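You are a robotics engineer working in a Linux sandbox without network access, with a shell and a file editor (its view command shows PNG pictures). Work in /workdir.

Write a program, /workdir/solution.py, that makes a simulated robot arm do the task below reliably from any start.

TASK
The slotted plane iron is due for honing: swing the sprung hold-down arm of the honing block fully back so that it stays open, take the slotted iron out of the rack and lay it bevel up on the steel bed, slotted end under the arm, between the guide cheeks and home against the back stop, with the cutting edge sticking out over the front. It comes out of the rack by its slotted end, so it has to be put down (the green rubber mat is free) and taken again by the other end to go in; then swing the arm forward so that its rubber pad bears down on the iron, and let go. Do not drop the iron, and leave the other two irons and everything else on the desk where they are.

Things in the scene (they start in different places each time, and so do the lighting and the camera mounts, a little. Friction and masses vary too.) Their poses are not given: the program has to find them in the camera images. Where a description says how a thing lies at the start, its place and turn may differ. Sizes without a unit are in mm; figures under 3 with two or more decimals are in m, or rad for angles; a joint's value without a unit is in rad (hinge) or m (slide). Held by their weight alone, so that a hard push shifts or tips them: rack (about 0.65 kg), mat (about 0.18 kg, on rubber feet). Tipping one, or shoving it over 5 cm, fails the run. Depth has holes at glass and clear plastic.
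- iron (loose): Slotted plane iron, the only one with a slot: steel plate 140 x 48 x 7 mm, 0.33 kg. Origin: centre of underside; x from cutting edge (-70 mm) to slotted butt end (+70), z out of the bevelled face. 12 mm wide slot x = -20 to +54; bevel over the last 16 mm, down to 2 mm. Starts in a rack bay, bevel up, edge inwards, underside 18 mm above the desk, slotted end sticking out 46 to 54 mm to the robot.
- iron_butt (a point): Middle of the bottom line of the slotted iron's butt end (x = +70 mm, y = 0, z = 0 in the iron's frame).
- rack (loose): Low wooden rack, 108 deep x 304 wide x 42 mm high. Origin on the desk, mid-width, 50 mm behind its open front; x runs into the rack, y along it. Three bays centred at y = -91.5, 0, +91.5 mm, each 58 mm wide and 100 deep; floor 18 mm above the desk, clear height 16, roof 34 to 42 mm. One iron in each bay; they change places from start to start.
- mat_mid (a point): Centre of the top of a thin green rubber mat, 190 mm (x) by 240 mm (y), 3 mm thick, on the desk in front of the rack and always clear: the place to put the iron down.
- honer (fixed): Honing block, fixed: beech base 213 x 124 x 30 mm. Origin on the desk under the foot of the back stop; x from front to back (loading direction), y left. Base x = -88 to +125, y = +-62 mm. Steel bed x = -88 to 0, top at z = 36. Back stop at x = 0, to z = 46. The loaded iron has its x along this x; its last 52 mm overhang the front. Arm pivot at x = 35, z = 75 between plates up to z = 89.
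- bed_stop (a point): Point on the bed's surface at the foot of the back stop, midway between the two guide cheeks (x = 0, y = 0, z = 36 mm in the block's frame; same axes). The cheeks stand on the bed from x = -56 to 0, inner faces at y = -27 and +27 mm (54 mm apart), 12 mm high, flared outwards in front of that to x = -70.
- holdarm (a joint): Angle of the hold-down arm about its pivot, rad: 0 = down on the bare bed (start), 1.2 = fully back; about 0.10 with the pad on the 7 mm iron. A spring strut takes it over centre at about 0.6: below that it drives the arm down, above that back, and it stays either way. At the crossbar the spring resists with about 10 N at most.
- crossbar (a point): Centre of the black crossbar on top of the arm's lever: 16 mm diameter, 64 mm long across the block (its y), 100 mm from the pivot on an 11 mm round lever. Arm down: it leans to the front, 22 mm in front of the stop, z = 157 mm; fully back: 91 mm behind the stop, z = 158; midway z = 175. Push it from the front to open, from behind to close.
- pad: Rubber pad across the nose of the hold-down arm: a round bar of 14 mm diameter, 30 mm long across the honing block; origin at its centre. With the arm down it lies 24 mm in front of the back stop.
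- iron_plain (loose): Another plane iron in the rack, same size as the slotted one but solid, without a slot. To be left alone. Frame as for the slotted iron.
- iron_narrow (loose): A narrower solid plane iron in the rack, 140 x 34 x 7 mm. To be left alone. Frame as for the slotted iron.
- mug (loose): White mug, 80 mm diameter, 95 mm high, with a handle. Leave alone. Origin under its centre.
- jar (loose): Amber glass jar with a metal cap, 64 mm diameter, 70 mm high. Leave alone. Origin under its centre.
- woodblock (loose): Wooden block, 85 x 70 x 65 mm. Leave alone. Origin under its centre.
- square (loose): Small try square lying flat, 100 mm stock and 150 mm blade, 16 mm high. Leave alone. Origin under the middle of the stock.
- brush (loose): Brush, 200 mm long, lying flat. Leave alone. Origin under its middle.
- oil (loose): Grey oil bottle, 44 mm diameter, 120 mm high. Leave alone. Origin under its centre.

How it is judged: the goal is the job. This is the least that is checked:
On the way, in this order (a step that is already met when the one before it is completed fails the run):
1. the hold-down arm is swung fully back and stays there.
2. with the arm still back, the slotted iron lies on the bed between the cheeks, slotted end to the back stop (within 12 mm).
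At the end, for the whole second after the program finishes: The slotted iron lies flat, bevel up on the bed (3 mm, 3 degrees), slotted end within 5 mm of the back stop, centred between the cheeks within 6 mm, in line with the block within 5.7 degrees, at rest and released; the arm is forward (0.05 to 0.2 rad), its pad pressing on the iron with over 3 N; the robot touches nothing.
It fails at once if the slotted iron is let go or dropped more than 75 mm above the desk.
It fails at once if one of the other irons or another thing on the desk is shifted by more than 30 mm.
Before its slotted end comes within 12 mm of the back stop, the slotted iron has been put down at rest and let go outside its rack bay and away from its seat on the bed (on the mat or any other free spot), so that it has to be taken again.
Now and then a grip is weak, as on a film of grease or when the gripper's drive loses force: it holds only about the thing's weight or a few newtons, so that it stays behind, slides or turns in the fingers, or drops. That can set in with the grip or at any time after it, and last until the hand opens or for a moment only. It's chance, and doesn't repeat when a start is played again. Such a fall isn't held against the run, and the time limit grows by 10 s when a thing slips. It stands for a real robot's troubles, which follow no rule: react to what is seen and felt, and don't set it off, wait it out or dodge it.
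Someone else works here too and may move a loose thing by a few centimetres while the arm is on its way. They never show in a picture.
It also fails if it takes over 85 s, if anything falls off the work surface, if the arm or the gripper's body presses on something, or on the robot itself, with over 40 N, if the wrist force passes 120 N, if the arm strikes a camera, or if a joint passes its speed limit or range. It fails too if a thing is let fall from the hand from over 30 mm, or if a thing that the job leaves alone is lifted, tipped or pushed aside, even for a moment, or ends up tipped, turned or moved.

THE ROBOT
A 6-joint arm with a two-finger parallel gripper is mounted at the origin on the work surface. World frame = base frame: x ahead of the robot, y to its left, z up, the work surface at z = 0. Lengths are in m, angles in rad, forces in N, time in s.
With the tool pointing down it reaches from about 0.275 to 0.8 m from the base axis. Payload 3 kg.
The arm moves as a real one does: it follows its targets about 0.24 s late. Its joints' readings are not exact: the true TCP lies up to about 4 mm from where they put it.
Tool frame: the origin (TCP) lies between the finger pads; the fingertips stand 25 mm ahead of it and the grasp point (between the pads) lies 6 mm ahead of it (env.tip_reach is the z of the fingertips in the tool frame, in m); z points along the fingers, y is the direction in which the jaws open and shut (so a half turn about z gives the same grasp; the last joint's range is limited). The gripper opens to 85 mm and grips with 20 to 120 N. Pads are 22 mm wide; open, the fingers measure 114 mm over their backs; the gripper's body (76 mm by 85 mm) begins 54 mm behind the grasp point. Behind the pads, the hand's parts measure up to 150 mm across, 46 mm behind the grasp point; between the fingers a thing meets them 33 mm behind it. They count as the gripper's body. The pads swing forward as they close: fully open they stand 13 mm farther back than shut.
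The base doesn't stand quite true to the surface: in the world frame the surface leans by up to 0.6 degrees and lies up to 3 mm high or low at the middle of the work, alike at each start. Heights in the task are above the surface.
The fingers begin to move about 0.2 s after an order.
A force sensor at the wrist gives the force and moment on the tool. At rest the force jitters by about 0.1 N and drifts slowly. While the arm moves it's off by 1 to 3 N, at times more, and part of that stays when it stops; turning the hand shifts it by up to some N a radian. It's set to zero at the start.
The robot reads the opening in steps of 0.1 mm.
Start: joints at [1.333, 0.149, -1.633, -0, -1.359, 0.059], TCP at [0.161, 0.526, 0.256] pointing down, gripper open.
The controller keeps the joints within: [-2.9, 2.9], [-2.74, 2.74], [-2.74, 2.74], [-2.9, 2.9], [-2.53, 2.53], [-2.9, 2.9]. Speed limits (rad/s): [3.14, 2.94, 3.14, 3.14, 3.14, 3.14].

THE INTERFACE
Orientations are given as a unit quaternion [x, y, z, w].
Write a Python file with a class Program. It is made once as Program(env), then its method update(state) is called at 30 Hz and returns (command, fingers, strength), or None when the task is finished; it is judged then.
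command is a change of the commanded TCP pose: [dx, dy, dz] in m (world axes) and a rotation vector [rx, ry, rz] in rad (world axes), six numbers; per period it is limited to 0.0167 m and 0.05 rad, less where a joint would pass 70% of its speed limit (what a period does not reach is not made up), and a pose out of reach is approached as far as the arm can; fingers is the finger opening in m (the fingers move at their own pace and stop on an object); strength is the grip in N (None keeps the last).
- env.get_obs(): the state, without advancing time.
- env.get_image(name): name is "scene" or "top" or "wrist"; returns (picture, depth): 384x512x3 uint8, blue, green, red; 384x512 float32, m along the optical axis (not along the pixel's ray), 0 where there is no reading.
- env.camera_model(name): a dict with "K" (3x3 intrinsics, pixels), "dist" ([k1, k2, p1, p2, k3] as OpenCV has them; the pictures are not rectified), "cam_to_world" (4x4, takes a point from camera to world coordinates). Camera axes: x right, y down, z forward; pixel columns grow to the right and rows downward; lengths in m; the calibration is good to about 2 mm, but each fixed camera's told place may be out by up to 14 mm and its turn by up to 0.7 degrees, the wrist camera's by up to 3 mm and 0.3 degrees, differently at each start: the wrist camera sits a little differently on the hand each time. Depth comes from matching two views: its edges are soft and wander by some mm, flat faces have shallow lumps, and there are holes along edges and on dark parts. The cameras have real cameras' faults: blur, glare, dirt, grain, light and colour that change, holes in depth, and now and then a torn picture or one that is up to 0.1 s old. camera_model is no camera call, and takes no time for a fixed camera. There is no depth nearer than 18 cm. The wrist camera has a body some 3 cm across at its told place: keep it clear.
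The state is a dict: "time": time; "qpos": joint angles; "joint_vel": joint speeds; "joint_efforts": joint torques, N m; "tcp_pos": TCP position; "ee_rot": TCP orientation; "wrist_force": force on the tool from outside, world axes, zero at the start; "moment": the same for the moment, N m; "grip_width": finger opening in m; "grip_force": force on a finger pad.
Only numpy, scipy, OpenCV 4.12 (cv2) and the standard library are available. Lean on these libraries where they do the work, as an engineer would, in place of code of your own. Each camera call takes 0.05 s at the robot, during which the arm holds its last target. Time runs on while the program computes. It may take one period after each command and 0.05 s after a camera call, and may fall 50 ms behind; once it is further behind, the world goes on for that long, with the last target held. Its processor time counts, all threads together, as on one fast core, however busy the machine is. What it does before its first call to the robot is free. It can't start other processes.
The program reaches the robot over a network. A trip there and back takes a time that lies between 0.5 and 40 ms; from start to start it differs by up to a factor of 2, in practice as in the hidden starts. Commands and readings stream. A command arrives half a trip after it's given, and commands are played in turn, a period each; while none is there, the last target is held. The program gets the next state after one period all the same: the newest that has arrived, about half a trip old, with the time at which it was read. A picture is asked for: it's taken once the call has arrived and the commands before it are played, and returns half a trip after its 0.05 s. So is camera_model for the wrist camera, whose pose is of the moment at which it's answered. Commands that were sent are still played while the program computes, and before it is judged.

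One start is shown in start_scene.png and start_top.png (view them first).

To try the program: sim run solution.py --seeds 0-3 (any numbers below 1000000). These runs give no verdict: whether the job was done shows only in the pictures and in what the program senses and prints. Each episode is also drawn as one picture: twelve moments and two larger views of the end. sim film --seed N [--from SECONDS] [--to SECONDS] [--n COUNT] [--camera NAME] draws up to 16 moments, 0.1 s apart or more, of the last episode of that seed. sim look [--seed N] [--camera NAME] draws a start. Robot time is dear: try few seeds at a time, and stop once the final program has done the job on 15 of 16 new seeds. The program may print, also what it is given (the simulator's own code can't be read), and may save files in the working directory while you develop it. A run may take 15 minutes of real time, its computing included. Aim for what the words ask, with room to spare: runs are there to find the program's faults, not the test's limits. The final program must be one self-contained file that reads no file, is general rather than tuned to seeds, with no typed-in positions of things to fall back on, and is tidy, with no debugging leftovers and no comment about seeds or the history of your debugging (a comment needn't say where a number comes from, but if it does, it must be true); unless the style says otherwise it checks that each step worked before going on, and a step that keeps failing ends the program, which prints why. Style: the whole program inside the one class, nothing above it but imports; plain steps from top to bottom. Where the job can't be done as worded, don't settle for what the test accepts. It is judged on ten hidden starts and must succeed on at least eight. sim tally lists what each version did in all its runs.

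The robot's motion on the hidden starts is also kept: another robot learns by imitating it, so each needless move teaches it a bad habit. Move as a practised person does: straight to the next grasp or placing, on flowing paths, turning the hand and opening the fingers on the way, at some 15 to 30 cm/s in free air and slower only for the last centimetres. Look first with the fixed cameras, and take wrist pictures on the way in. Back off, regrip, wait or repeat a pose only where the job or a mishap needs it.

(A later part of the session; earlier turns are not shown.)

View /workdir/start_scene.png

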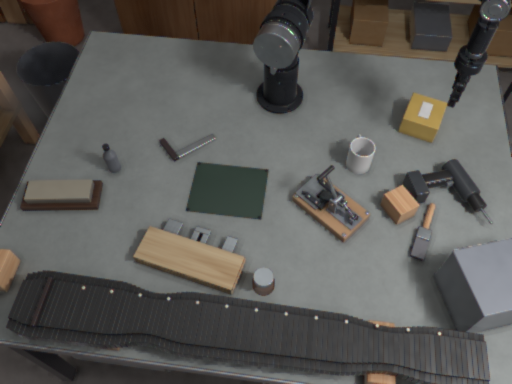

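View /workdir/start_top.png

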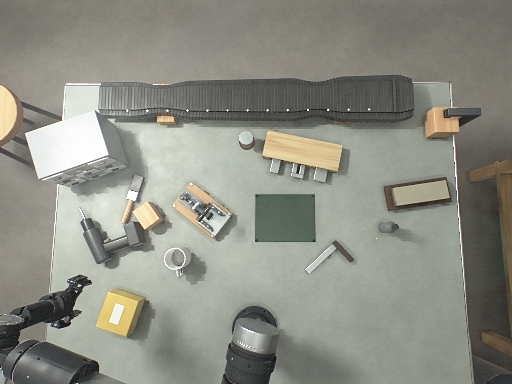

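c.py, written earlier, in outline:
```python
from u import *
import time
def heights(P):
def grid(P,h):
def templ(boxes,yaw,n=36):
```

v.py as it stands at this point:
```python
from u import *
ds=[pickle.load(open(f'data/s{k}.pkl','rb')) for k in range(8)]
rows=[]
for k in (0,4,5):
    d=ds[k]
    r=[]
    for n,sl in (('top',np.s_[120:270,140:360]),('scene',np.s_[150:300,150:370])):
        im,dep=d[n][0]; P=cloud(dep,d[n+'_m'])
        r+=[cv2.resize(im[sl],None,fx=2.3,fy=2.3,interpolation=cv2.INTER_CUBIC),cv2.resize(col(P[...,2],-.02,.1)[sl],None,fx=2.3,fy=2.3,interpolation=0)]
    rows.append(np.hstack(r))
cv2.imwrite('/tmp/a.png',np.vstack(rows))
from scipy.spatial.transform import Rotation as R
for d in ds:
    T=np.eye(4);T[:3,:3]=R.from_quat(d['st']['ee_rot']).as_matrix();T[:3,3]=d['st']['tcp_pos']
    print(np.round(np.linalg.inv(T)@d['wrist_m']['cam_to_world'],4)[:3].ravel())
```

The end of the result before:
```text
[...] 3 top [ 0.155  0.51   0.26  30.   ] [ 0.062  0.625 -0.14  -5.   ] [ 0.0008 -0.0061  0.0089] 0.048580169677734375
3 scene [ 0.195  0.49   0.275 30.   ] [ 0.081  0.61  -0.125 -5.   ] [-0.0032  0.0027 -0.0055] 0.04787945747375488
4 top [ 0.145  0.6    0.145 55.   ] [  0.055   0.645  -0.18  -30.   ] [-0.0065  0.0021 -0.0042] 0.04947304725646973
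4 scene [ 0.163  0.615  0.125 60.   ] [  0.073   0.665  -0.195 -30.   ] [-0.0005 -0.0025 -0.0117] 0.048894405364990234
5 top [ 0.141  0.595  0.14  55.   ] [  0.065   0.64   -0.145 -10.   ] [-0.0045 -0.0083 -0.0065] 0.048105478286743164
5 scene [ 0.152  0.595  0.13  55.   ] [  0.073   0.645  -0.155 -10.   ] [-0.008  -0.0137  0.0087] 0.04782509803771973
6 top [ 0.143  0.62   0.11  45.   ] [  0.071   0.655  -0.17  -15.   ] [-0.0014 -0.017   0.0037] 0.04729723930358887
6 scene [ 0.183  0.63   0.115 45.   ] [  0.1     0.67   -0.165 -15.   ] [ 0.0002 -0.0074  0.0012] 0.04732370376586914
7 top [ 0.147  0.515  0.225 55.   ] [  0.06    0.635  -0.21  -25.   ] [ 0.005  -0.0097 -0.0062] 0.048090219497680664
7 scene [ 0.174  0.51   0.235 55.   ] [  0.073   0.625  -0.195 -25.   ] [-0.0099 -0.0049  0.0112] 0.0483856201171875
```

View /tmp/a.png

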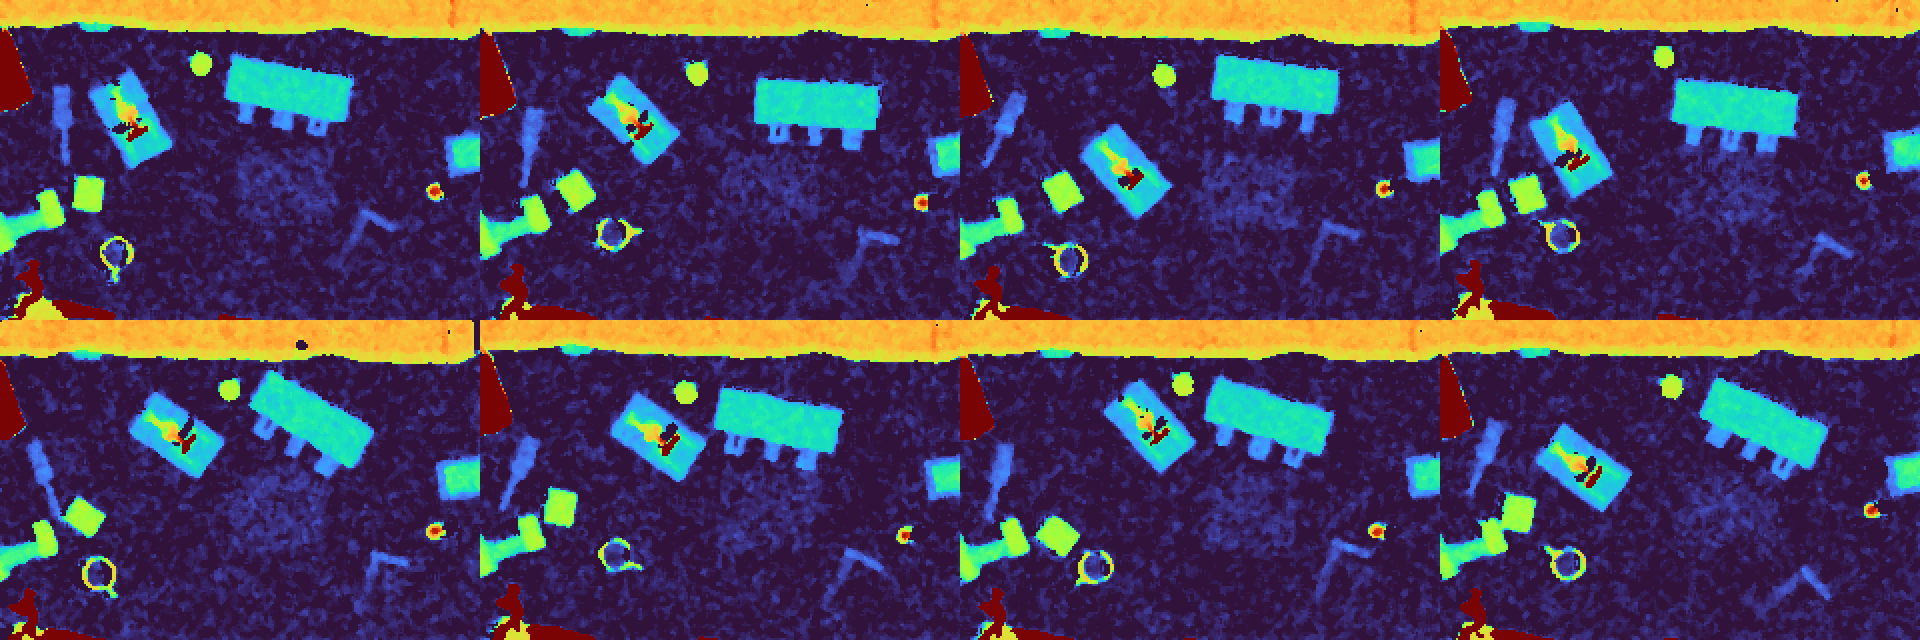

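```bash
cd /workdir; mkdir -p ex; cat > ex1.py <<'E'
import numpy as np, cv2, pickle, os, sys
from scipy.spatial.transform import Rotation as R
sys.path.insert(0,'/workdir')
E
sed -n '2,100p' u.py >> ex1.py; sed -n '2,/^if __name__/p' c.py | head -n -1 >> ex1.py; cat >> ex1.py <<'E'
def at(f,x,y,z): 
    c,s=np.cos(f[2]),np.sin(f[2]); return np.array([f[0]+c*x-s*y,f[1]+s*x+c*y,z])
class Program:
    def __init__(s, env):
        s.env=env; s.g=s.run(); s.log=[]; s.pics={}; s.w=.085
    def update(s, st):
        s.st=st
        r=next(s.g,None)
        if r is None: pickle.dump((s.log,s.pics),open(f'ex/e{len(os.listdir("ex"))}.pkl','wb'))
        else: s.log.append((st,s.cmd.copy()))
        return r
    def step(s,lead):
        s.h=s.h[1:]+[lead.copy()]; n=np.mean(s.h,0); d=n-s.cmd; s.cmd=n
        return (np.r_[d[:3],0,0,d[3]],s.w,40)
    def go(s,p,yaw,v=.25):
        a=s.h[-1].copy(); b=np.r_[p,yaw]; n=int(max(np.linalg.norm((b-a)[:3])/v,abs(b-a)[3]/1.4)*30)+1
        for i in range(n): yield s.step(a+(b-a)*(i+1)/n)
    def wait(s,t):
        for i in range(int(t*30)): yield s.step(s.h[-1])
    def pic(s,k,n='wrist'):
        im=s.env.get_image(n); s.pics[k]=(im,s.env.camera_model(n),s.env.get_obs())
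    def run(s):
        M=R.from_quat(s.st['ee_rot']).as_matrix()
        s.cmd=np.r_[s.st['tcp_pos'],np.arctan2(M[1,0],M[0,0])]; s.h=[s.cmd.copy()]*8
        s.pic('top','top'); (im,dep),m,_=s.pics['top']
        P=cloud(dep,m); h,c=heights(P); G=grid(P,h)
        H=np.array(match(G,HON)[1:]); K=np.array(match(G,RACK)[1:]); H[2]*=np.pi/180; K[2]*=np.pi/180
        s.pics['H']=H; s.pics['K']=K
        yield from s.go(at(H,-.08,0,.22),H[2]); s.pic('h_move'); yield from s.wait(1); s.pic('h0'); s.pic('h0b')
        s.w=.02
        yield from s.go(at(H,-.08,0,.175),H[2]); yield from s.wait(1); s.pic('h1')
        yield from s.go(at(H,-.04,0,.175),H[2],.08)
        yield from s.go(at(H,.0,0,.188),H[2],.08)
        yield from s.go(at(H,.05,0,.188),H[2],.08); yield from s.wait(1); s.pic('h2')
        s.w=.07
        yield from s.go(at(H,-.03,0,.22),H[2]); yield from s.wait(1); s.pic('h3')
        yield from s.go(at(K,-.08,0,.22),K[2]); yield from s.wait(1); s.pic('r0'); s.pic('sc','scene'); s.pic('top2','top')
        yield from s.go(at(K,-.08,0,.13),K[2]); yield from s.wait(1); s.pic('r1')
        yield from s.go(at(K,-.08,-.09,.11),K[2]); yield from s.wait(1); s.pic('r2')
        s.w=.06
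        p=np.array([.43,-.08,.04]); 
        yield from s.go(p+[0,0,.07],0); yield from s.go(p,0); yield from s.wait(.7); f0=s.st['wrist_force'][2]
        for i in range(200):
            if s.st['wrist_force'][2]-f0>4: break
            yield s.step(s.h[-1]+[0,0,-.0003,0])
        yield from s.wait(.7); s.pic('m')
        yield from s.go(p,0); yield from s.wait(.5)
E
sim run ex1.py --seeds 0-1; ls pics ex
```

```text
seed 0: ran (21.67 s, 0.12 s of it while the program computed)
  peaks (forces smoothed over 0.04 s; joint_speed as a share of its limit): {'wrist_N': 85.42, 'joint_speed': 0.2}
seed 1: ran (21.53 s, 0.13 s of it while the program computed)
  peaks (forces smoothed over 0.04 s; joint_speed as a share of its limit): {'wrist_N': 70.52, 'joint_speed': 0.3}
seed 0 drawn, picture: /workdir/pics/film_10_0.png
seed 1 drawn, picture: /workdir/pics/film_10_1.png
2 run
ex:
e0.pkl
e1.pkl

pics:
film_10_0.png
film_10_1.png
```

View /workdir/pics/film_10_0.png

```bash
cd /workdir; cat > v.py <<'E'
from c import *
rows=[]
for k in (0,1):
    log,pics=pickle.load(open(f'ex/e{k}.pkl','rb'))
    for names in (['h0','h1','h3','m'],['r0','r1','r2','h_move']):
        a=[];b=[]
        for n in names:
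            (im,dep),m,st=pics[n]; P=cloud(dep,m); a.append(im); b.append(col(P[...,2],-.01,.07))
        rows+=[np.hstack(a),np.hstack(b)]
    cv2.imwrite(f'/tmp/a{k}.png',np.vstack(rows)); rows=[]
log,pics=pickle.load(open(f'ex/e0.pkl','rb'))
np.set_printoptions(precision=2,suppress=True,linewidth=200)
for i,(st,c) in enumerate(log):
    if i%4==0 or st['time']>19: print(f"{st['time']:.2f}",c[:3]*1e3,(st['tcp_pos']-c[:3])*1e3,st['wrist_force'],st['moment'],round(st['grip_width']*1e3,1))
E
python3 v.py
```

View /tmp/a0.png

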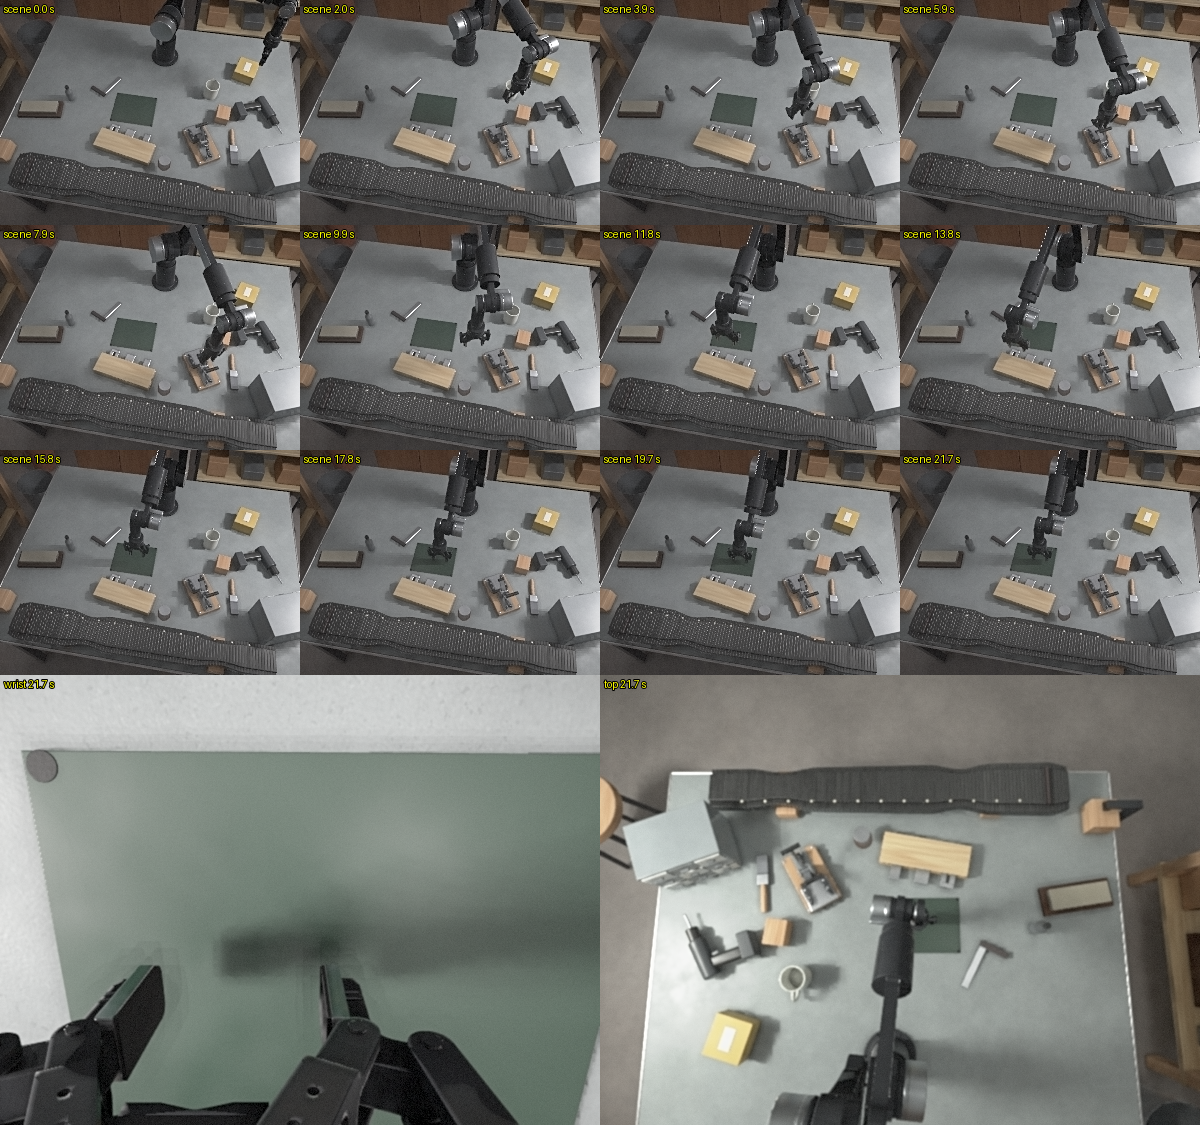

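```text
0.00 [161.44 524.97 255.69] [-0.68  0.77  0.06] [0. 0. 0.] [0.01 0.   0.  ] 85.4
0.33 [171.   514.13 254.82] [-10.25  11.62   0.93] [-0.01  0.05 -0.01] [-0. -0.  0.] 85.4
0.46 [190.81 491.66 253.02] [-29.04  32.98   2.5 ] [-0.88  0.83  0.16] [ 0.06  0.06 -0.  ] 85.0
0.59 [212.66 466.86 251.03] [-41.09  45.48   2.89] [-0.55  0.86 -0.07] [0.03 0.04 0.  ] 85.0
0.72 [234.51 442.07 249.05] [-44.46  50.14   3.92] [-0.34  0.15 -1.3 ] [ 0.01  0.   -0.  ] 85.0
0.86 [256.37 417.28 247.06] [-45.43  51.71   4.57] [-0.62  0.23 -0.58] [0. 0. 0.] 85.0
0.99 [278.22 392.48 245.07] [-45.74  52.28   4.72] [-0.02 -0.19  0.13] [ 0. -0.  0.] 85.0
1.12 [300.07 367.69 243.09] [-45.85  52.51   4.8 ] [-0.58 -0.01 -0.28] [ 0.   -0.01 -0.  ] 85.0
1.26 [321.93 342.9  241.1 ] [-45.92  52.65   4.85] [-0.16  0.62 -0.16] [0.01 0.   0.01] 85.0
1.39 [343.78 318.1  239.12] [-45.98  52.77   4.9 ] [ 0.46  0.4  -0.22] [0. 0. 0.] 85.0
1.52 [365.63 293.31 237.13] [-46.04  52.89   4.96] [-0.11  0.04  0.29] [ 0.01 -0.    0.  ] 85.0
1.66 [387.48 268.52 235.14] [-46.09  53.01   5.03] [-0.59  0.96 -0.53] [-0.01  0.    0.  ] 85.0
1.79 [409.34 243.72 233.16] [-46.1   53.15   5.85] [-1.09  0.75  0.39] [0.02 0.   0.  ] 85.0
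1.93 [431.19 218.93 231.17] [-47.06  52.52   7.26] [ 0.36 -0.12  0.73] [ 0.01 -0.   -0.01] 85.0
2.06 [453.04 194.14 229.19] [-49.22  51.23   5.13] [-1.17  0.05 -0.12] [-0.    0.02  0.  ] 85.0
2.19 [474.9  169.34 227.2 ] [-49.32  51.56   5.26] [ 0.46  1.04 -0.43] [-0.  0.  0.] 85.0
2.33 [496.75 144.55 225.21] [-49.4   51.87   5.52] [-0.05 -0.01  0.39] [0. 0. 0.] 85.0
2.46 [518.6  119.76 223.23] [-49.5   52.14   5.73] [-0.45 -0.17 -0.03] [0.   0.01 0.  ] 85.0
2.59 [539.77  95.74 221.3 ] [-48.89  51.61   5.91] [-0.33  0.65  0.05] [0.01 0.01 0.  ] 85.0
2.82 [552.07  81.79 220.19] [-28.99  28.99   3.93] [-0.81 -0.68  0.64] [-0.02 -0.   -0.  ] 85.0
2.95 [554.11  79.47 220.  ] [-16.9   17.22   2.99] [-1.06 -0.56  0.22] [-0.01 -0.01  0.  ] 85.0
3.08 [554.11  79.47 220.  ] [-5.99  6.37  1.29] [-0.18 -0.66 -0.43] [-0.02 -0.02  0.01] 85.0
3.22 [554.11  79.47 220.  ] [-1.99  1.9   0.29] [-0.16 -0.24 -0.09] [-0.01 -0.01  0.  ] 85.0
3.35 [554.11  79.47 220.  ] [-0.68  0.85  0.49] [-0.69 -0.43  0.08] [-0.    0.01  0.  ] 85.0
3.48 [554.11  79.47 220.  ] [-0.16  0.63  0.66] [-0.45 -0.02  0.1 ] [-0.  0.  0.] 85.0
3.62 [554.11  79.47 220.  ] [0.04 0.49 0.62] [-0.39  0.   -0.08] [0.   0.   0.01] 85.0
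3.93 [554.11  79.47 214.38] [0.19 0.31 6.17] [-0.62  0.01 -0.03] [-0.    0.    0.01] 85.0
4.07 [554.11  79.47 194.69] [ 0.16  0.28 25.55] [-0.47  0.13  0.18] [-0.    0.02  0.01] 85.0
4.20 [554.11  79.47 177.81] [ 3.5   0.95 38.17] [-0.21 -0.4   1.24] [ 0.01 -0.02  0.  ] 70.5
4.33 [554.11  79.47 175.  ] [ 2.38  0.73 22.98] [-0.58 -0.49  0.39] [0. 0. 0.] 51.1
4.47 [554.11  79.47 175.  ] [0.33 0.3  7.48] [-0.45 -0.1  -0.71] [0.01 0.01 0.  ] 30.4
4.60 [554.11  79.47 175.  ] [0.24 0.29 2.64] [-0.22 -0.27  0.03] [0.   0.01 0.  ] 20.0
4.73 [554.11  79.47 175.  ] [0.42 0.32 1.66] [-0.44 -0.22  0.13] [ 0.  0. -0.] 20.0
4.87 [554.11  79.47 175.  ] [0.31 0.3  1.15] [-0.31 -0.18  0.14] [-0.  0.  0.] 20.0
5.00 [554.11  79.47 175.  ] [0.2  0.28 0.83] [-0.56 -0.36  0.21] [ 0.01 -0.01  0.01] 20.0
5.22 [555.19  81.   175.  ] [-0.96 -1.28  0.62] [-0.48 -0.19  0.25] [0.01 0.01 0.01] 20.0
5.36 [559.13  86.64 175.  ] [-4.95 -6.91  0.37] [-0.48 -0.24  0.34] [0. 0. 0.] 20.0
5.49 [564.87  94.83 175.  ] [-11.11 -15.19  -2.  ] [-0.82 -0.27 -0.22] [0.   0.04 0.01] 20.0
5.62 [570.6  103.02 175.  ] [-12.3  -20.05  -2.32] [-0.94 -0.33 -0.04] [-0.02  0.01 -0.  ] 20.0
5.76 [576.34 111.21 175.61] [-10.55 -19.06  -1.08] [-0.58 -0.   -0.11] [ 0.   -0.01 -0.  ] 20.0
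5.89 [582.08 119.4  177.84] [-12.27 -19.5   -2.43] [-12.22 -24.13  21.22] [-4.45  2.03  0.04] 20.0
6.03 [587.81 127.59 181.09] [-14.45 -23.27  -2.36] [-29.8 -30.   45.4] [-5.23  5.37  0.17] 20.0
6.16 [593.55 135.78 184.34] [-13.87 -23.22  -1.59] [-14.77 -15.18  22.48] [-2.55  2.85  0.18] 20.0
6.29 [599.34 144.06 186.98] [-12.57 -21.42  -4.35] [-8.59 -8.77 11.31] [-1.38  1.55  0.14] 20.0
6.42 [605.28 152.54 188.  ] [-11.61 -20.32  -3.25] [-4.05 -4.31  6.09] [-0.73  0.76  0.08] 20.0
6.56 [611.32 161.17 188.  ] [-11.56 -19.96  -1.2 ] [-1.73 -2.    0.97] [-0.34  0.22  0.03] 20.0
6.69 [617.36 169.79 188.  ] [-11.78 -18.42  -0.2 ] [-0.97 -0.72  0.58] [ 0.01  0.   -0.  ] 20.0
6.83 [623.4  178.41 188.  ] [-12.13 -17.86   0.3 ] [-0.73 -0.14 -0.38] [0.01 0.01 0.  ] 20.0
6.96 [627.55 184.34 188.  ] [-10.39 -15.03   0.45] [-1.19  0.14  0.19] [0.   0.01 0.01] 20.0
7.09 [628.68 185.96 188.  ] [-5.91 -8.53  0.44] [-0.51 -0.02  0.  ] [ 0.01 -0.    0.01] 20.0
7.22 [628.68 185.96 188.  ] [-2.16 -2.95  0.22] [-0.46 -0.36 -0.3 ] [ 0.02 -0.01 -0.01] 20.0
7.36 [628.68 185.96 188.  ] [-0.73 -0.73  0.2 ] [-0.81 -0.32  0.2 ] [ 0.01 -0.    0.01] 20.0
7.49 [628.68 185.96 188.  ] [-0.25 -0.15  0.49] [-0.6  -0.33  0.05] [ 0.01  0.   -0.  ] 20.0
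7.62 [628.68 185.96 188.  ] [-0.04  0.02  0.63] [-0.57 -0.16 -0.03] [ 0.01  0.01 -0.  ] 20.0
7.76 [628.68 185.96 188.  ] [0.04 0.1  0.61] [-0.56 -0.42  0.04] [0.01 0.   0.  ] 20.0
7.98 [627.11 183.72 189.09] [ 1.63  2.42 -0.53] [-0.58 -0.4   0.11] [0.   0.01 0.  ] 20.0
8.12 [617.73 170.32 195.64] [11.02 15.83 -7.08] [-0.64 -0.35  0.2 ] [0.01 0.   0.  ] 20.0
8.25 [601.56 147.23 206.91] [ 25.56  38.31 -17.95] [-0.33  0.78 -0.24] [ 0.07 -0.04  0.01] 30.8
8.38 [588.01 127.87 216.36] [ 28.25  45.44 -21.92] [-0.57  0.09  0.38] [ 0.03 -0.01  0.  ] 50.7
8.52 [582.79 120.43 220.  ] [ 20.04  32.86 -14.5 ] [-1.02 -0.15  0.32] [-0.01  0.02  0.  ] 69.3
8.65 [582.79 120.43 220.  ] [ 8.83 16.05 -5.25] [-1.03 -0.41  0.17] [-0.02  0.02 -0.  ] 70.0
8.78 [582.79 120.43 220.  ] [ 3.17  6.45 -0.81] [-0.46 -0.44  0.03] [-0.02  0.02  0.01] 70.0
8.92 [582.79 120.43 220.  ] [1.28 2.55 0.  ] [-0.91 -0.16 -0.07] [-0.01  0.01  0.01] 70.0
9.05 [582.79 120.43 220.  ] [0.56 1.11 0.02] [-0.32 -0.2  -0.14] [0.01 0.   0.01] 70.0
9.18 [582.79 120.43 220.  ] [0.29 0.57 0.23] [-0.32 -0.24  0.09] [ 0. -0.  0.] 70.0
9.32 [582.77 119.41 220.  ] [0.21 1.38 0.41] [-0.5  -0.06 -0.06] [0.   0.01 0.01] 70.0
9.54 [582.38 105.17 220.  ] [ 0.52 15.43  0.52] [-0.36  0.11 -0.02] [0.02 0.   0.  ] 70.0
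9.68 [581.58  75.66 220.  ] [ 1.05 41.33  0.44] [-0.14  0.47 -0.15] [ 0.05 -0.    0.  ] 70.0
9.81 [580.69  43.11 220.  ] [ 1.1  59.31  0.31] [ 0.06 -0.09  1.02] [ 0.05 -0.    0.01] 70.0
9.94 [579.81  10.56 220.  ] [ 0.83 66.22  0.38] [-0.87 -0.02 -0.49] [ 0.02 -0.    0.  ] 70.0
10.07 [578.92 -21.99 220.  ] [ 0.53 68.27  0.53] [-0.4  -0.12  0.18] [0. 0. 0.] 70.0
10.21 [578.04 -54.55 220.  ] [ 0.32 68.94  0.64] [-1.31 -0.54  1.27] [ 0.01  0.01 -0.  ] 70.0
10.34 [577.16 -87.1  220.  ] [ 0.28 69.27  0.71] [-0.77 -1.    0.42] [ 0.01 -0.01 -0.01] 70.0
10.47 [ 576.3  -118.64  220.  ] [-0.77 68.49  0.71] [-1.34 -0.47 -0.15] [ 0.   -0.   -0.01] 70.0
10.61 [ 575.8  -136.95  220.  ] [-2.98 54.72  1.25] [-1.86  0.01 -0.4 ] [-0.    0.03 -0.01] 70.0
10.74 [ 575.72 -140.    220.  ] [-3.09 28.88  2.07] [-2.7   0.25 -0.27] [-0.03  0.01 -0.02] 70.0
10.88 [ 575.72 -140.    220.  ] [-3.49 10.56  1.83] [-3.07  0.11  0.28] [-0.04  0.02 -0.02] 70.0
11.01 [ 575.72 -140.    220.  ] [-3.    3.49  1.73] [-3.03  0.43 -0.02] [-0.01  0.01 -0.02] 70.0
11.14 [ 575.72 -140.    220.  ] [-1.59  1.52  1.26] [-2.67  0.82 -0.14] [ 0.    0.01 -0.02] 70.0
11.28 [ 575.72 -140.    220.  ] [-0.93  0.98  0.68] [-2.85  0.88 -0.01] [ 0.    0.01 -0.02] 70.0
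11.41 [ 575.72 -140.    220.  ] [-0.62  0.7   0.53] [-2.66  0.76 -0.18] [ 0.01  0.01 -0.03] 70.0
11.78 [ 575.72 -140.    213.86] [-0.39  0.34  6.67] [-2.7   0.86  0.04] [ 0.01  0.02 -0.02] 70.0
11.91 [ 575.72 -140.    191.36] [ 0.1   0.23 28.83] [-3.09  0.96  0.44] [ 0.01  0.03 -0.03] 70.0
12.04 [ 575.72 -140.    158.64] [ 3.8  -0.47 56.67] [-1.99  0.75  1.41] [-0.   -0.01 -0.03] 70.0
12.18 [ 575.72 -140.    136.14] [ 3.01 -0.32 56.4 ] [-3.31  1.07  0.62] [ 0.01  0.03 -0.02] 70.0
12.31 [ 575.72 -140.    130.  ] [ 2.32 -0.19 34.43] [-2.37  0.78 -0.53] [ 0.01  0.01 -0.02] 70.0
12.44 [ 575.72 -140.    130.  ] [ 1.56 -0.05 13.58] [-2.52  0.46 -0.45] [ 0.01  0.01 -0.03] 70.0
12.57 [ 575.72 -140.    130.  ] [0.71 0.11 4.63] [-2.73  0.9   0.07] [ 0.01  0.02 -0.02] 70.0
12.71 [ 575.72 -140.    130.  ] [0.73 0.11 2.48] [-2.8   0.69  0.49] [ 0.01  0.01 -0.02] 70.0
12.84 [ 575.72 -140.    130.  ] [0.56 0.13 1.63] [-2.69  0.9   0.11] [ 0.01  0.02 -0.03] 70.0
12.97 [ 575.72 -140.    130.  ] [0.33 0.18 1.07] [-2.63  0.73  0.11] [ 0.01  0.01 -0.02] 70.0
13.20 [ 574.31 -142.44  129.38] [1.56 2.65 1.31] [-2.83  0.65  0.27] [ 0.    0.02 -0.03] 70.0
13.33 [ 565.87 -157.05  125.62] [ 9.86 17.13  4.88] [-2.47  1.19  0.29] [ 0.02 -0.01 -0.03] 70.0
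13.47 [ 551.34 -182.22  119.17] [21.46 37.64  8.84] [-2.54  0.92  0.6 ] [ 0.05 -0.   -0.03] 70.0
13.60 [ 537.75 -205.76  113.12] [25.83 46.89  7.98] [-2.65  0.75 -0.3 ] [ 0.04 -0.01 -0.03] 70.0
13.73 [ 531.19 -217.13  110.21] [19.75 36.05  5.87] [-2.67  0.75  0.05] [-0.    0.01 -0.02] 70.0
13.87 [ 530.72 -217.94  110.  ] [ 8.63 16.41  1.86] [-2.61  0.24 -0.34] [-0.03  0.03 -0.02] 70.0
14.00 [ 530.72 -217.94  110.  ] [2.46 4.98 0.42] [-2.94  0.2  -0.  ] [-0.02  0.03 -0.02] 70.0
14.13 [ 530.72 -217.94  110.  ] [0.83 1.44 0.51] [-2.86  0.76 -0.01] [ 0.    0.01 -0.02] 70.0
14.27 [ 530.72 -217.94  110.  ] [0.47 0.76 0.57] [-2.69  0.79  0.03] [ 0.01  0.01 -0.02] 70.0
14.40 [ 530.72 -217.94  110.  ] [0.31 0.59 0.55] [-2.76  0.92  0.07] [ 0.01  0.02 -0.02] 70.0
14.53 [ 530.72 -217.94  110.  ] [0.21 0.45 0.55] [-2.84  0.86  0.01] [ 0.01  0.02 -0.02] 70.0
14.76 [ 524.72 -209.73  110.  ] [ 6.11 -7.92  0.55] [-2.69  1.01 -0.07] [ 0.    0.02 -0.03] 70.0
14.89 [ 509.14 -188.38  110.  ] [ 20.09 -28.72   0.34] [-1.99  0.45 -0.01] [ 0.   -0.02 -0.02] 68.6
15.03 [ 489.95 -162.11  110.  ] [ 30.99 -48.45  -0.2 ] [-2.22 -0.85  0.01] [-0.04 -0.02 -0.02] 60.0
15.16 [ 470.77 -135.83  110.  ] [ 36.2  -55.53  -0.17] [-2.53  0.08 -0.01] [-0.01  0.01 -0.03] 60.0
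15.29 [ 451.58 -109.56  110.  ] [ 38.18 -57.47   0.25] [-3.12  0.66 -0.47] [ 0.01  0.01 -0.01] 60.0
15.43 [436.   -88.21 104.17] [ 35.4  -52.97   6.35] [-2.32 -0.66  1.1 ] [ 0.01  0.01 -0.02] 60.0
15.56 [430.   -80.    82.78] [ 23.22 -35.71  27.15] [-2.59  0.22  0.57] [ 0.03  0.03 -0.02] 60.0
15.69 [430.   -80.    54.58] [  9.76 -16.4   48.02] [-2.82  0.81  0.02] [ 0.05  0.04 -0.01] 60.0
15.82 [430.   -80.    40.97] [ 4.6  -7.21 45.  ] [-2.39  0.51 -0.04] [ 0.02  0.03 -0.01] 60.0
15.96 [430. -80.  40.] [ 2.77 -4.22 24.98] [-2.23 -0.09  0.06] [ 0.01  0.02 -0.01] 60.0
16.09 [430. -80.  40.] [ 1.09 -2.69 10.28] [-2.67 -0.43 -0.71] [ 0.01  0.02 -0.01] 60.0
16.23 [430. -80.  40.] [ 0.6  -1.28  4.18] [-2.46  0.17 -0.13] [ 0.01  0.02 -0.02] 60.0
16.36 [430.   -80.    39.96] [ 0.55 -0.41  2.21] [-2.2   0.02 -0.06] [ 0.01  0.01 -0.01] 60.0
16.49 [430.   -80.    39.44] [0.41 0.02 1.89] [-2.3   0.    0.13] [ 0.01  0.01 -0.01] 60.0
16.62 [430.   -80.    38.35] [0.28 0.18 2.44] [-2.16  0.02  0.16] [ 0.01  0.01 -0.01] 60.0
16.76 [430.   -80.    37.15] [0.21 0.22 2.9 ] [-2.24 -0.04  0.18] [-0.    0.02 -0.01] 60.0
16.89 [430.   -80.    35.95] [0.13 0.23 3.02] [-1.98  0.04  0.1 ] [ 0.01  0.01 -0.01] 60.0
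17.02 [430.   -80.    34.75] [0.09 0.24 3.02] [-2.26 -0.03  0.15] [-0.    0.01 -0.01] 60.0
17.16 [430.   -80.    33.55] [0.07 0.24 3.02] [-2.08  0.18  0.22] [ 0.    0.   -0.01] 60.0
17.29 [430.   -80.    32.35] [0.08 0.23 3.04] [-2.09 -0.12  0.04] [ 0.    0.01 -0.01] 60.0
17.43 [430.   -80.    31.15] [0.08 0.24 3.04] [-2.21 -0.09 -0.14] [ 0.01  0.   -0.  ] 60.0
17.56 [430.   -80.    29.95] [0.08 0.24 3.04] [-2.17  0.09 -0.03] [ 0.01  0.02 -0.01] 60.0
17.69 [430.   -80.    28.75] [0.09 0.23 3.04] [-2.06  0.28 -0.05] [ 0.    0.01 -0.01] 60.0
17.82 [430.   -80.    27.55] [0.08 0.24 3.04] [-2.11  0.19  0.04] [ 0.01  0.01 -0.01] 60.0
17.96 [430.   -80.    26.35] [0.09 0.23 3.04] [-2.15  0.16 -0.15] [ 0.01  0.01 -0.01] 60.0
18.09 [430.   -80.    25.15] [0.08 0.23 3.04] [-1.94 -0.17  0.18] [ 0.01  0.01 -0.01] 60.0
18.23 [430.   -80.    23.95] [0.08 0.24 3.04] [-2.2  -0.12  0.26] [ 0.01  0.01 -0.02] 60.0
18.36 [430.   -80.    22.75] [0.08 0.24 3.04] [-2.14 -0.    0.13] [ 0.    0.01 -0.01] 60.0
18.49 [430.   -80.    21.55] [0.08 0.23 3.04] [-2.36  0.08  0.25] [ 0.01  0.01 -0.01] 60.0
18.62 [430.   -80.    20.35] [0.09 0.23 3.04] [-2.21 -0.17 -0.01] [-0.    0.02 -0.01] 60.0
18.76 [430.   -80.    19.15] [0.09 0.24 3.04] [-2.08 -0.15  0.18] [ 0.    0.01 -0.02] 60.0
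18.89 [430.   -80.    18.17] [0.14 0.19 3.22] [-4.66  0.02 19.87] [-0.63  0.47 -0.09] 60.0
19.02 [430.  -80.   17.8] [0.19 0.18 3.36] [-8.36  1.04 39.01] [-0.57  1.15 -0.1 ] 60.1
19.06 [430.  -80.   17.8] [0.2  0.18 3.31] [-9.04  1.32 43.13] [-0.54  1.29 -0.1 ] 60.1
19.09 [430.  -80.   17.8] [0.2  0.17 3.27] [-9.69  1.41 46.86] [-0.5   1.41 -0.1 ] 60.1
19.12 [430.  -80.   17.8] [0.21 0.17 3.24] [-10.46   1.5   49.8 ] [-0.47  1.52 -0.09] 60.1
19.16 [430.  -80.   17.8] [0.22 0.17 3.21] [-10.79   1.72  52.42] [-0.44  1.61 -0.1 ] 60.1
19.19 [430.  -80.   17.8] [0.22 0.17 3.18] [-11.1    1.91  54.37] [-0.43  1.68 -0.09] 60.1
19.23 [430.  -80.   17.8] [0.23 0.17 3.17] [-11.43   1.9   55.67] [-0.41  1.73 -0.11] 60.1
19.26 [430.  -80.   17.8] [0.23 0.17 3.16] [-11.71   1.85  56.55] [-0.4   1.78 -0.1 ] 60.1
19.29 [430.  -80.   17.8] [0.23 0.17 3.15] [-11.81   2.08  57.11] [-0.39  1.81 -0.11] 60.1
19.32 [430.  -80.   17.8] [0.24 0.17 3.14] [-12.03   2.05  57.66] [-0.39  1.83 -0.1 ] 60.1
19.36 [430.  -80.   17.8] [0.24 0.17 3.14] [-12.19   2.14  58.04] [-0.39  1.85 -0.11] 60.1
19.39 [430.  -80.   17.8] [0.24 0.17 3.14] [-12.15   2.1   58.26] [-0.38  1.88 -0.1 ] 60.1
19.43 [430.  -80.   17.8] [0.24 0.17 3.13] [-12.22   2.13  58.59] [-0.38  1.88 -0.1 ] 60.1
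19.46 [430.  -80.   17.8] [0.24 0.17 3.13] [-12.21   2.15  58.7 ] [-0.38  1.89 -0.1 ] 60.1
19.49 [430.  -80.   17.8] [0.24 0.17 3.13] [-12.22   2.15  58.87] [-0.38  1.9  -0.1 ] 60.1
19.52 [430.   -80.    18.72] [0.24 0.17 2.2 ] [-12.37   2.    58.81] [-0.38  1.9  -0.11] 60.1
19.65 [430.   -80.    20.57] [0.24 0.17 0.35] [-12.32   2.15  59.  ] [-0.37  1.91 -0.1 ] 60.1
19.68 [430.   -80.    23.35] [ 0.24  0.17 -2.43] [-12.52   2.13  58.98] [-0.38  1.91 -0.11] 60.1
19.72 [430.   -80.    26.12] [ 0.24  0.17 -5.2 ] [-12.52   2.22  59.14] [-0.38  1.91 -0.1 ] 60.1
19.75 [430.  -80.   28.9] [ 0.24  0.16 -7.97] [-12.45   2.14  59.08] [-0.38  1.92 -0.11] 60.1
19.78 [430.   -80.    31.67] [  0.24   0.17 -10.75] [-12.51   2.11  59.14] [-0.37  1.93 -0.1 ] 60.1
19.82 [430.   -80.    34.45] [  0.25   0.17 -13.52] [-12.48   2.19  59.09] [-0.38  1.92 -0.1 ] 60.1
19.85 [430.   -80.    37.22] [  0.24   0.17 -16.3 ] [-12.45   2.16  59.14] [-0.37  1.92 -0.1 ] 60.1
19.88 [430.   -80.    39.07] [  0.23   0.18 -18.07] [-11.     1.66  46.66] [-0.38  1.68 -0.09] 60.1
19.92 [430. -80.  40.] [  0.14   0.21 -18.64] [-3.81  0.14 15.7 ] [-0.42  0.33 -0.04] 60.1
19.95 [430. -80.  40.] [ -0.04   0.25 -17.99] [-2.34  0.06 -0.45] [ 0.01  0.02 -0.01] 60.0
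19.98 [430. -80.  40.] [ -0.41   0.29 -16.9 ] [-2.39  0.04 -0.17] [ 0.01 -0.   -0.01] 60.0
20.02 [430. -80.  40.] [ -1.06   0.36 -15.45] [-2.12  0.06 -0.39] [ 0.01  0.   -0.01] 60.0
20.05 [430. -80.  40.] [ -1.79   0.44 -13.66] [-2.56  0.1  -0.26] [ 0.01  0.01 -0.  ] 60.0
20.08 [430. -80.  40.] [ -2.37   0.51 -11.68] [-2.77  0.22 -0.05] [ 0.01  0.03 -0.01] 60.0
20.12 [430. -80.  40.] [-2.68  0.54 -9.7 ] [-2.62  0.35  0.08] [ 0.    0.02 -0.01] 60.0
20.15 [430. -80.  40.] [-2.73  0.54 -7.91] [-2.52  0.12  0.4 ] [ 0.01  0.02 -0.01] 60.0
20.18 [430. -80.  40.] [-2.64  0.54 -6.38] [-2.23  0.05  0.43] [ 0.01  0.01 -0.01] 60.0
```

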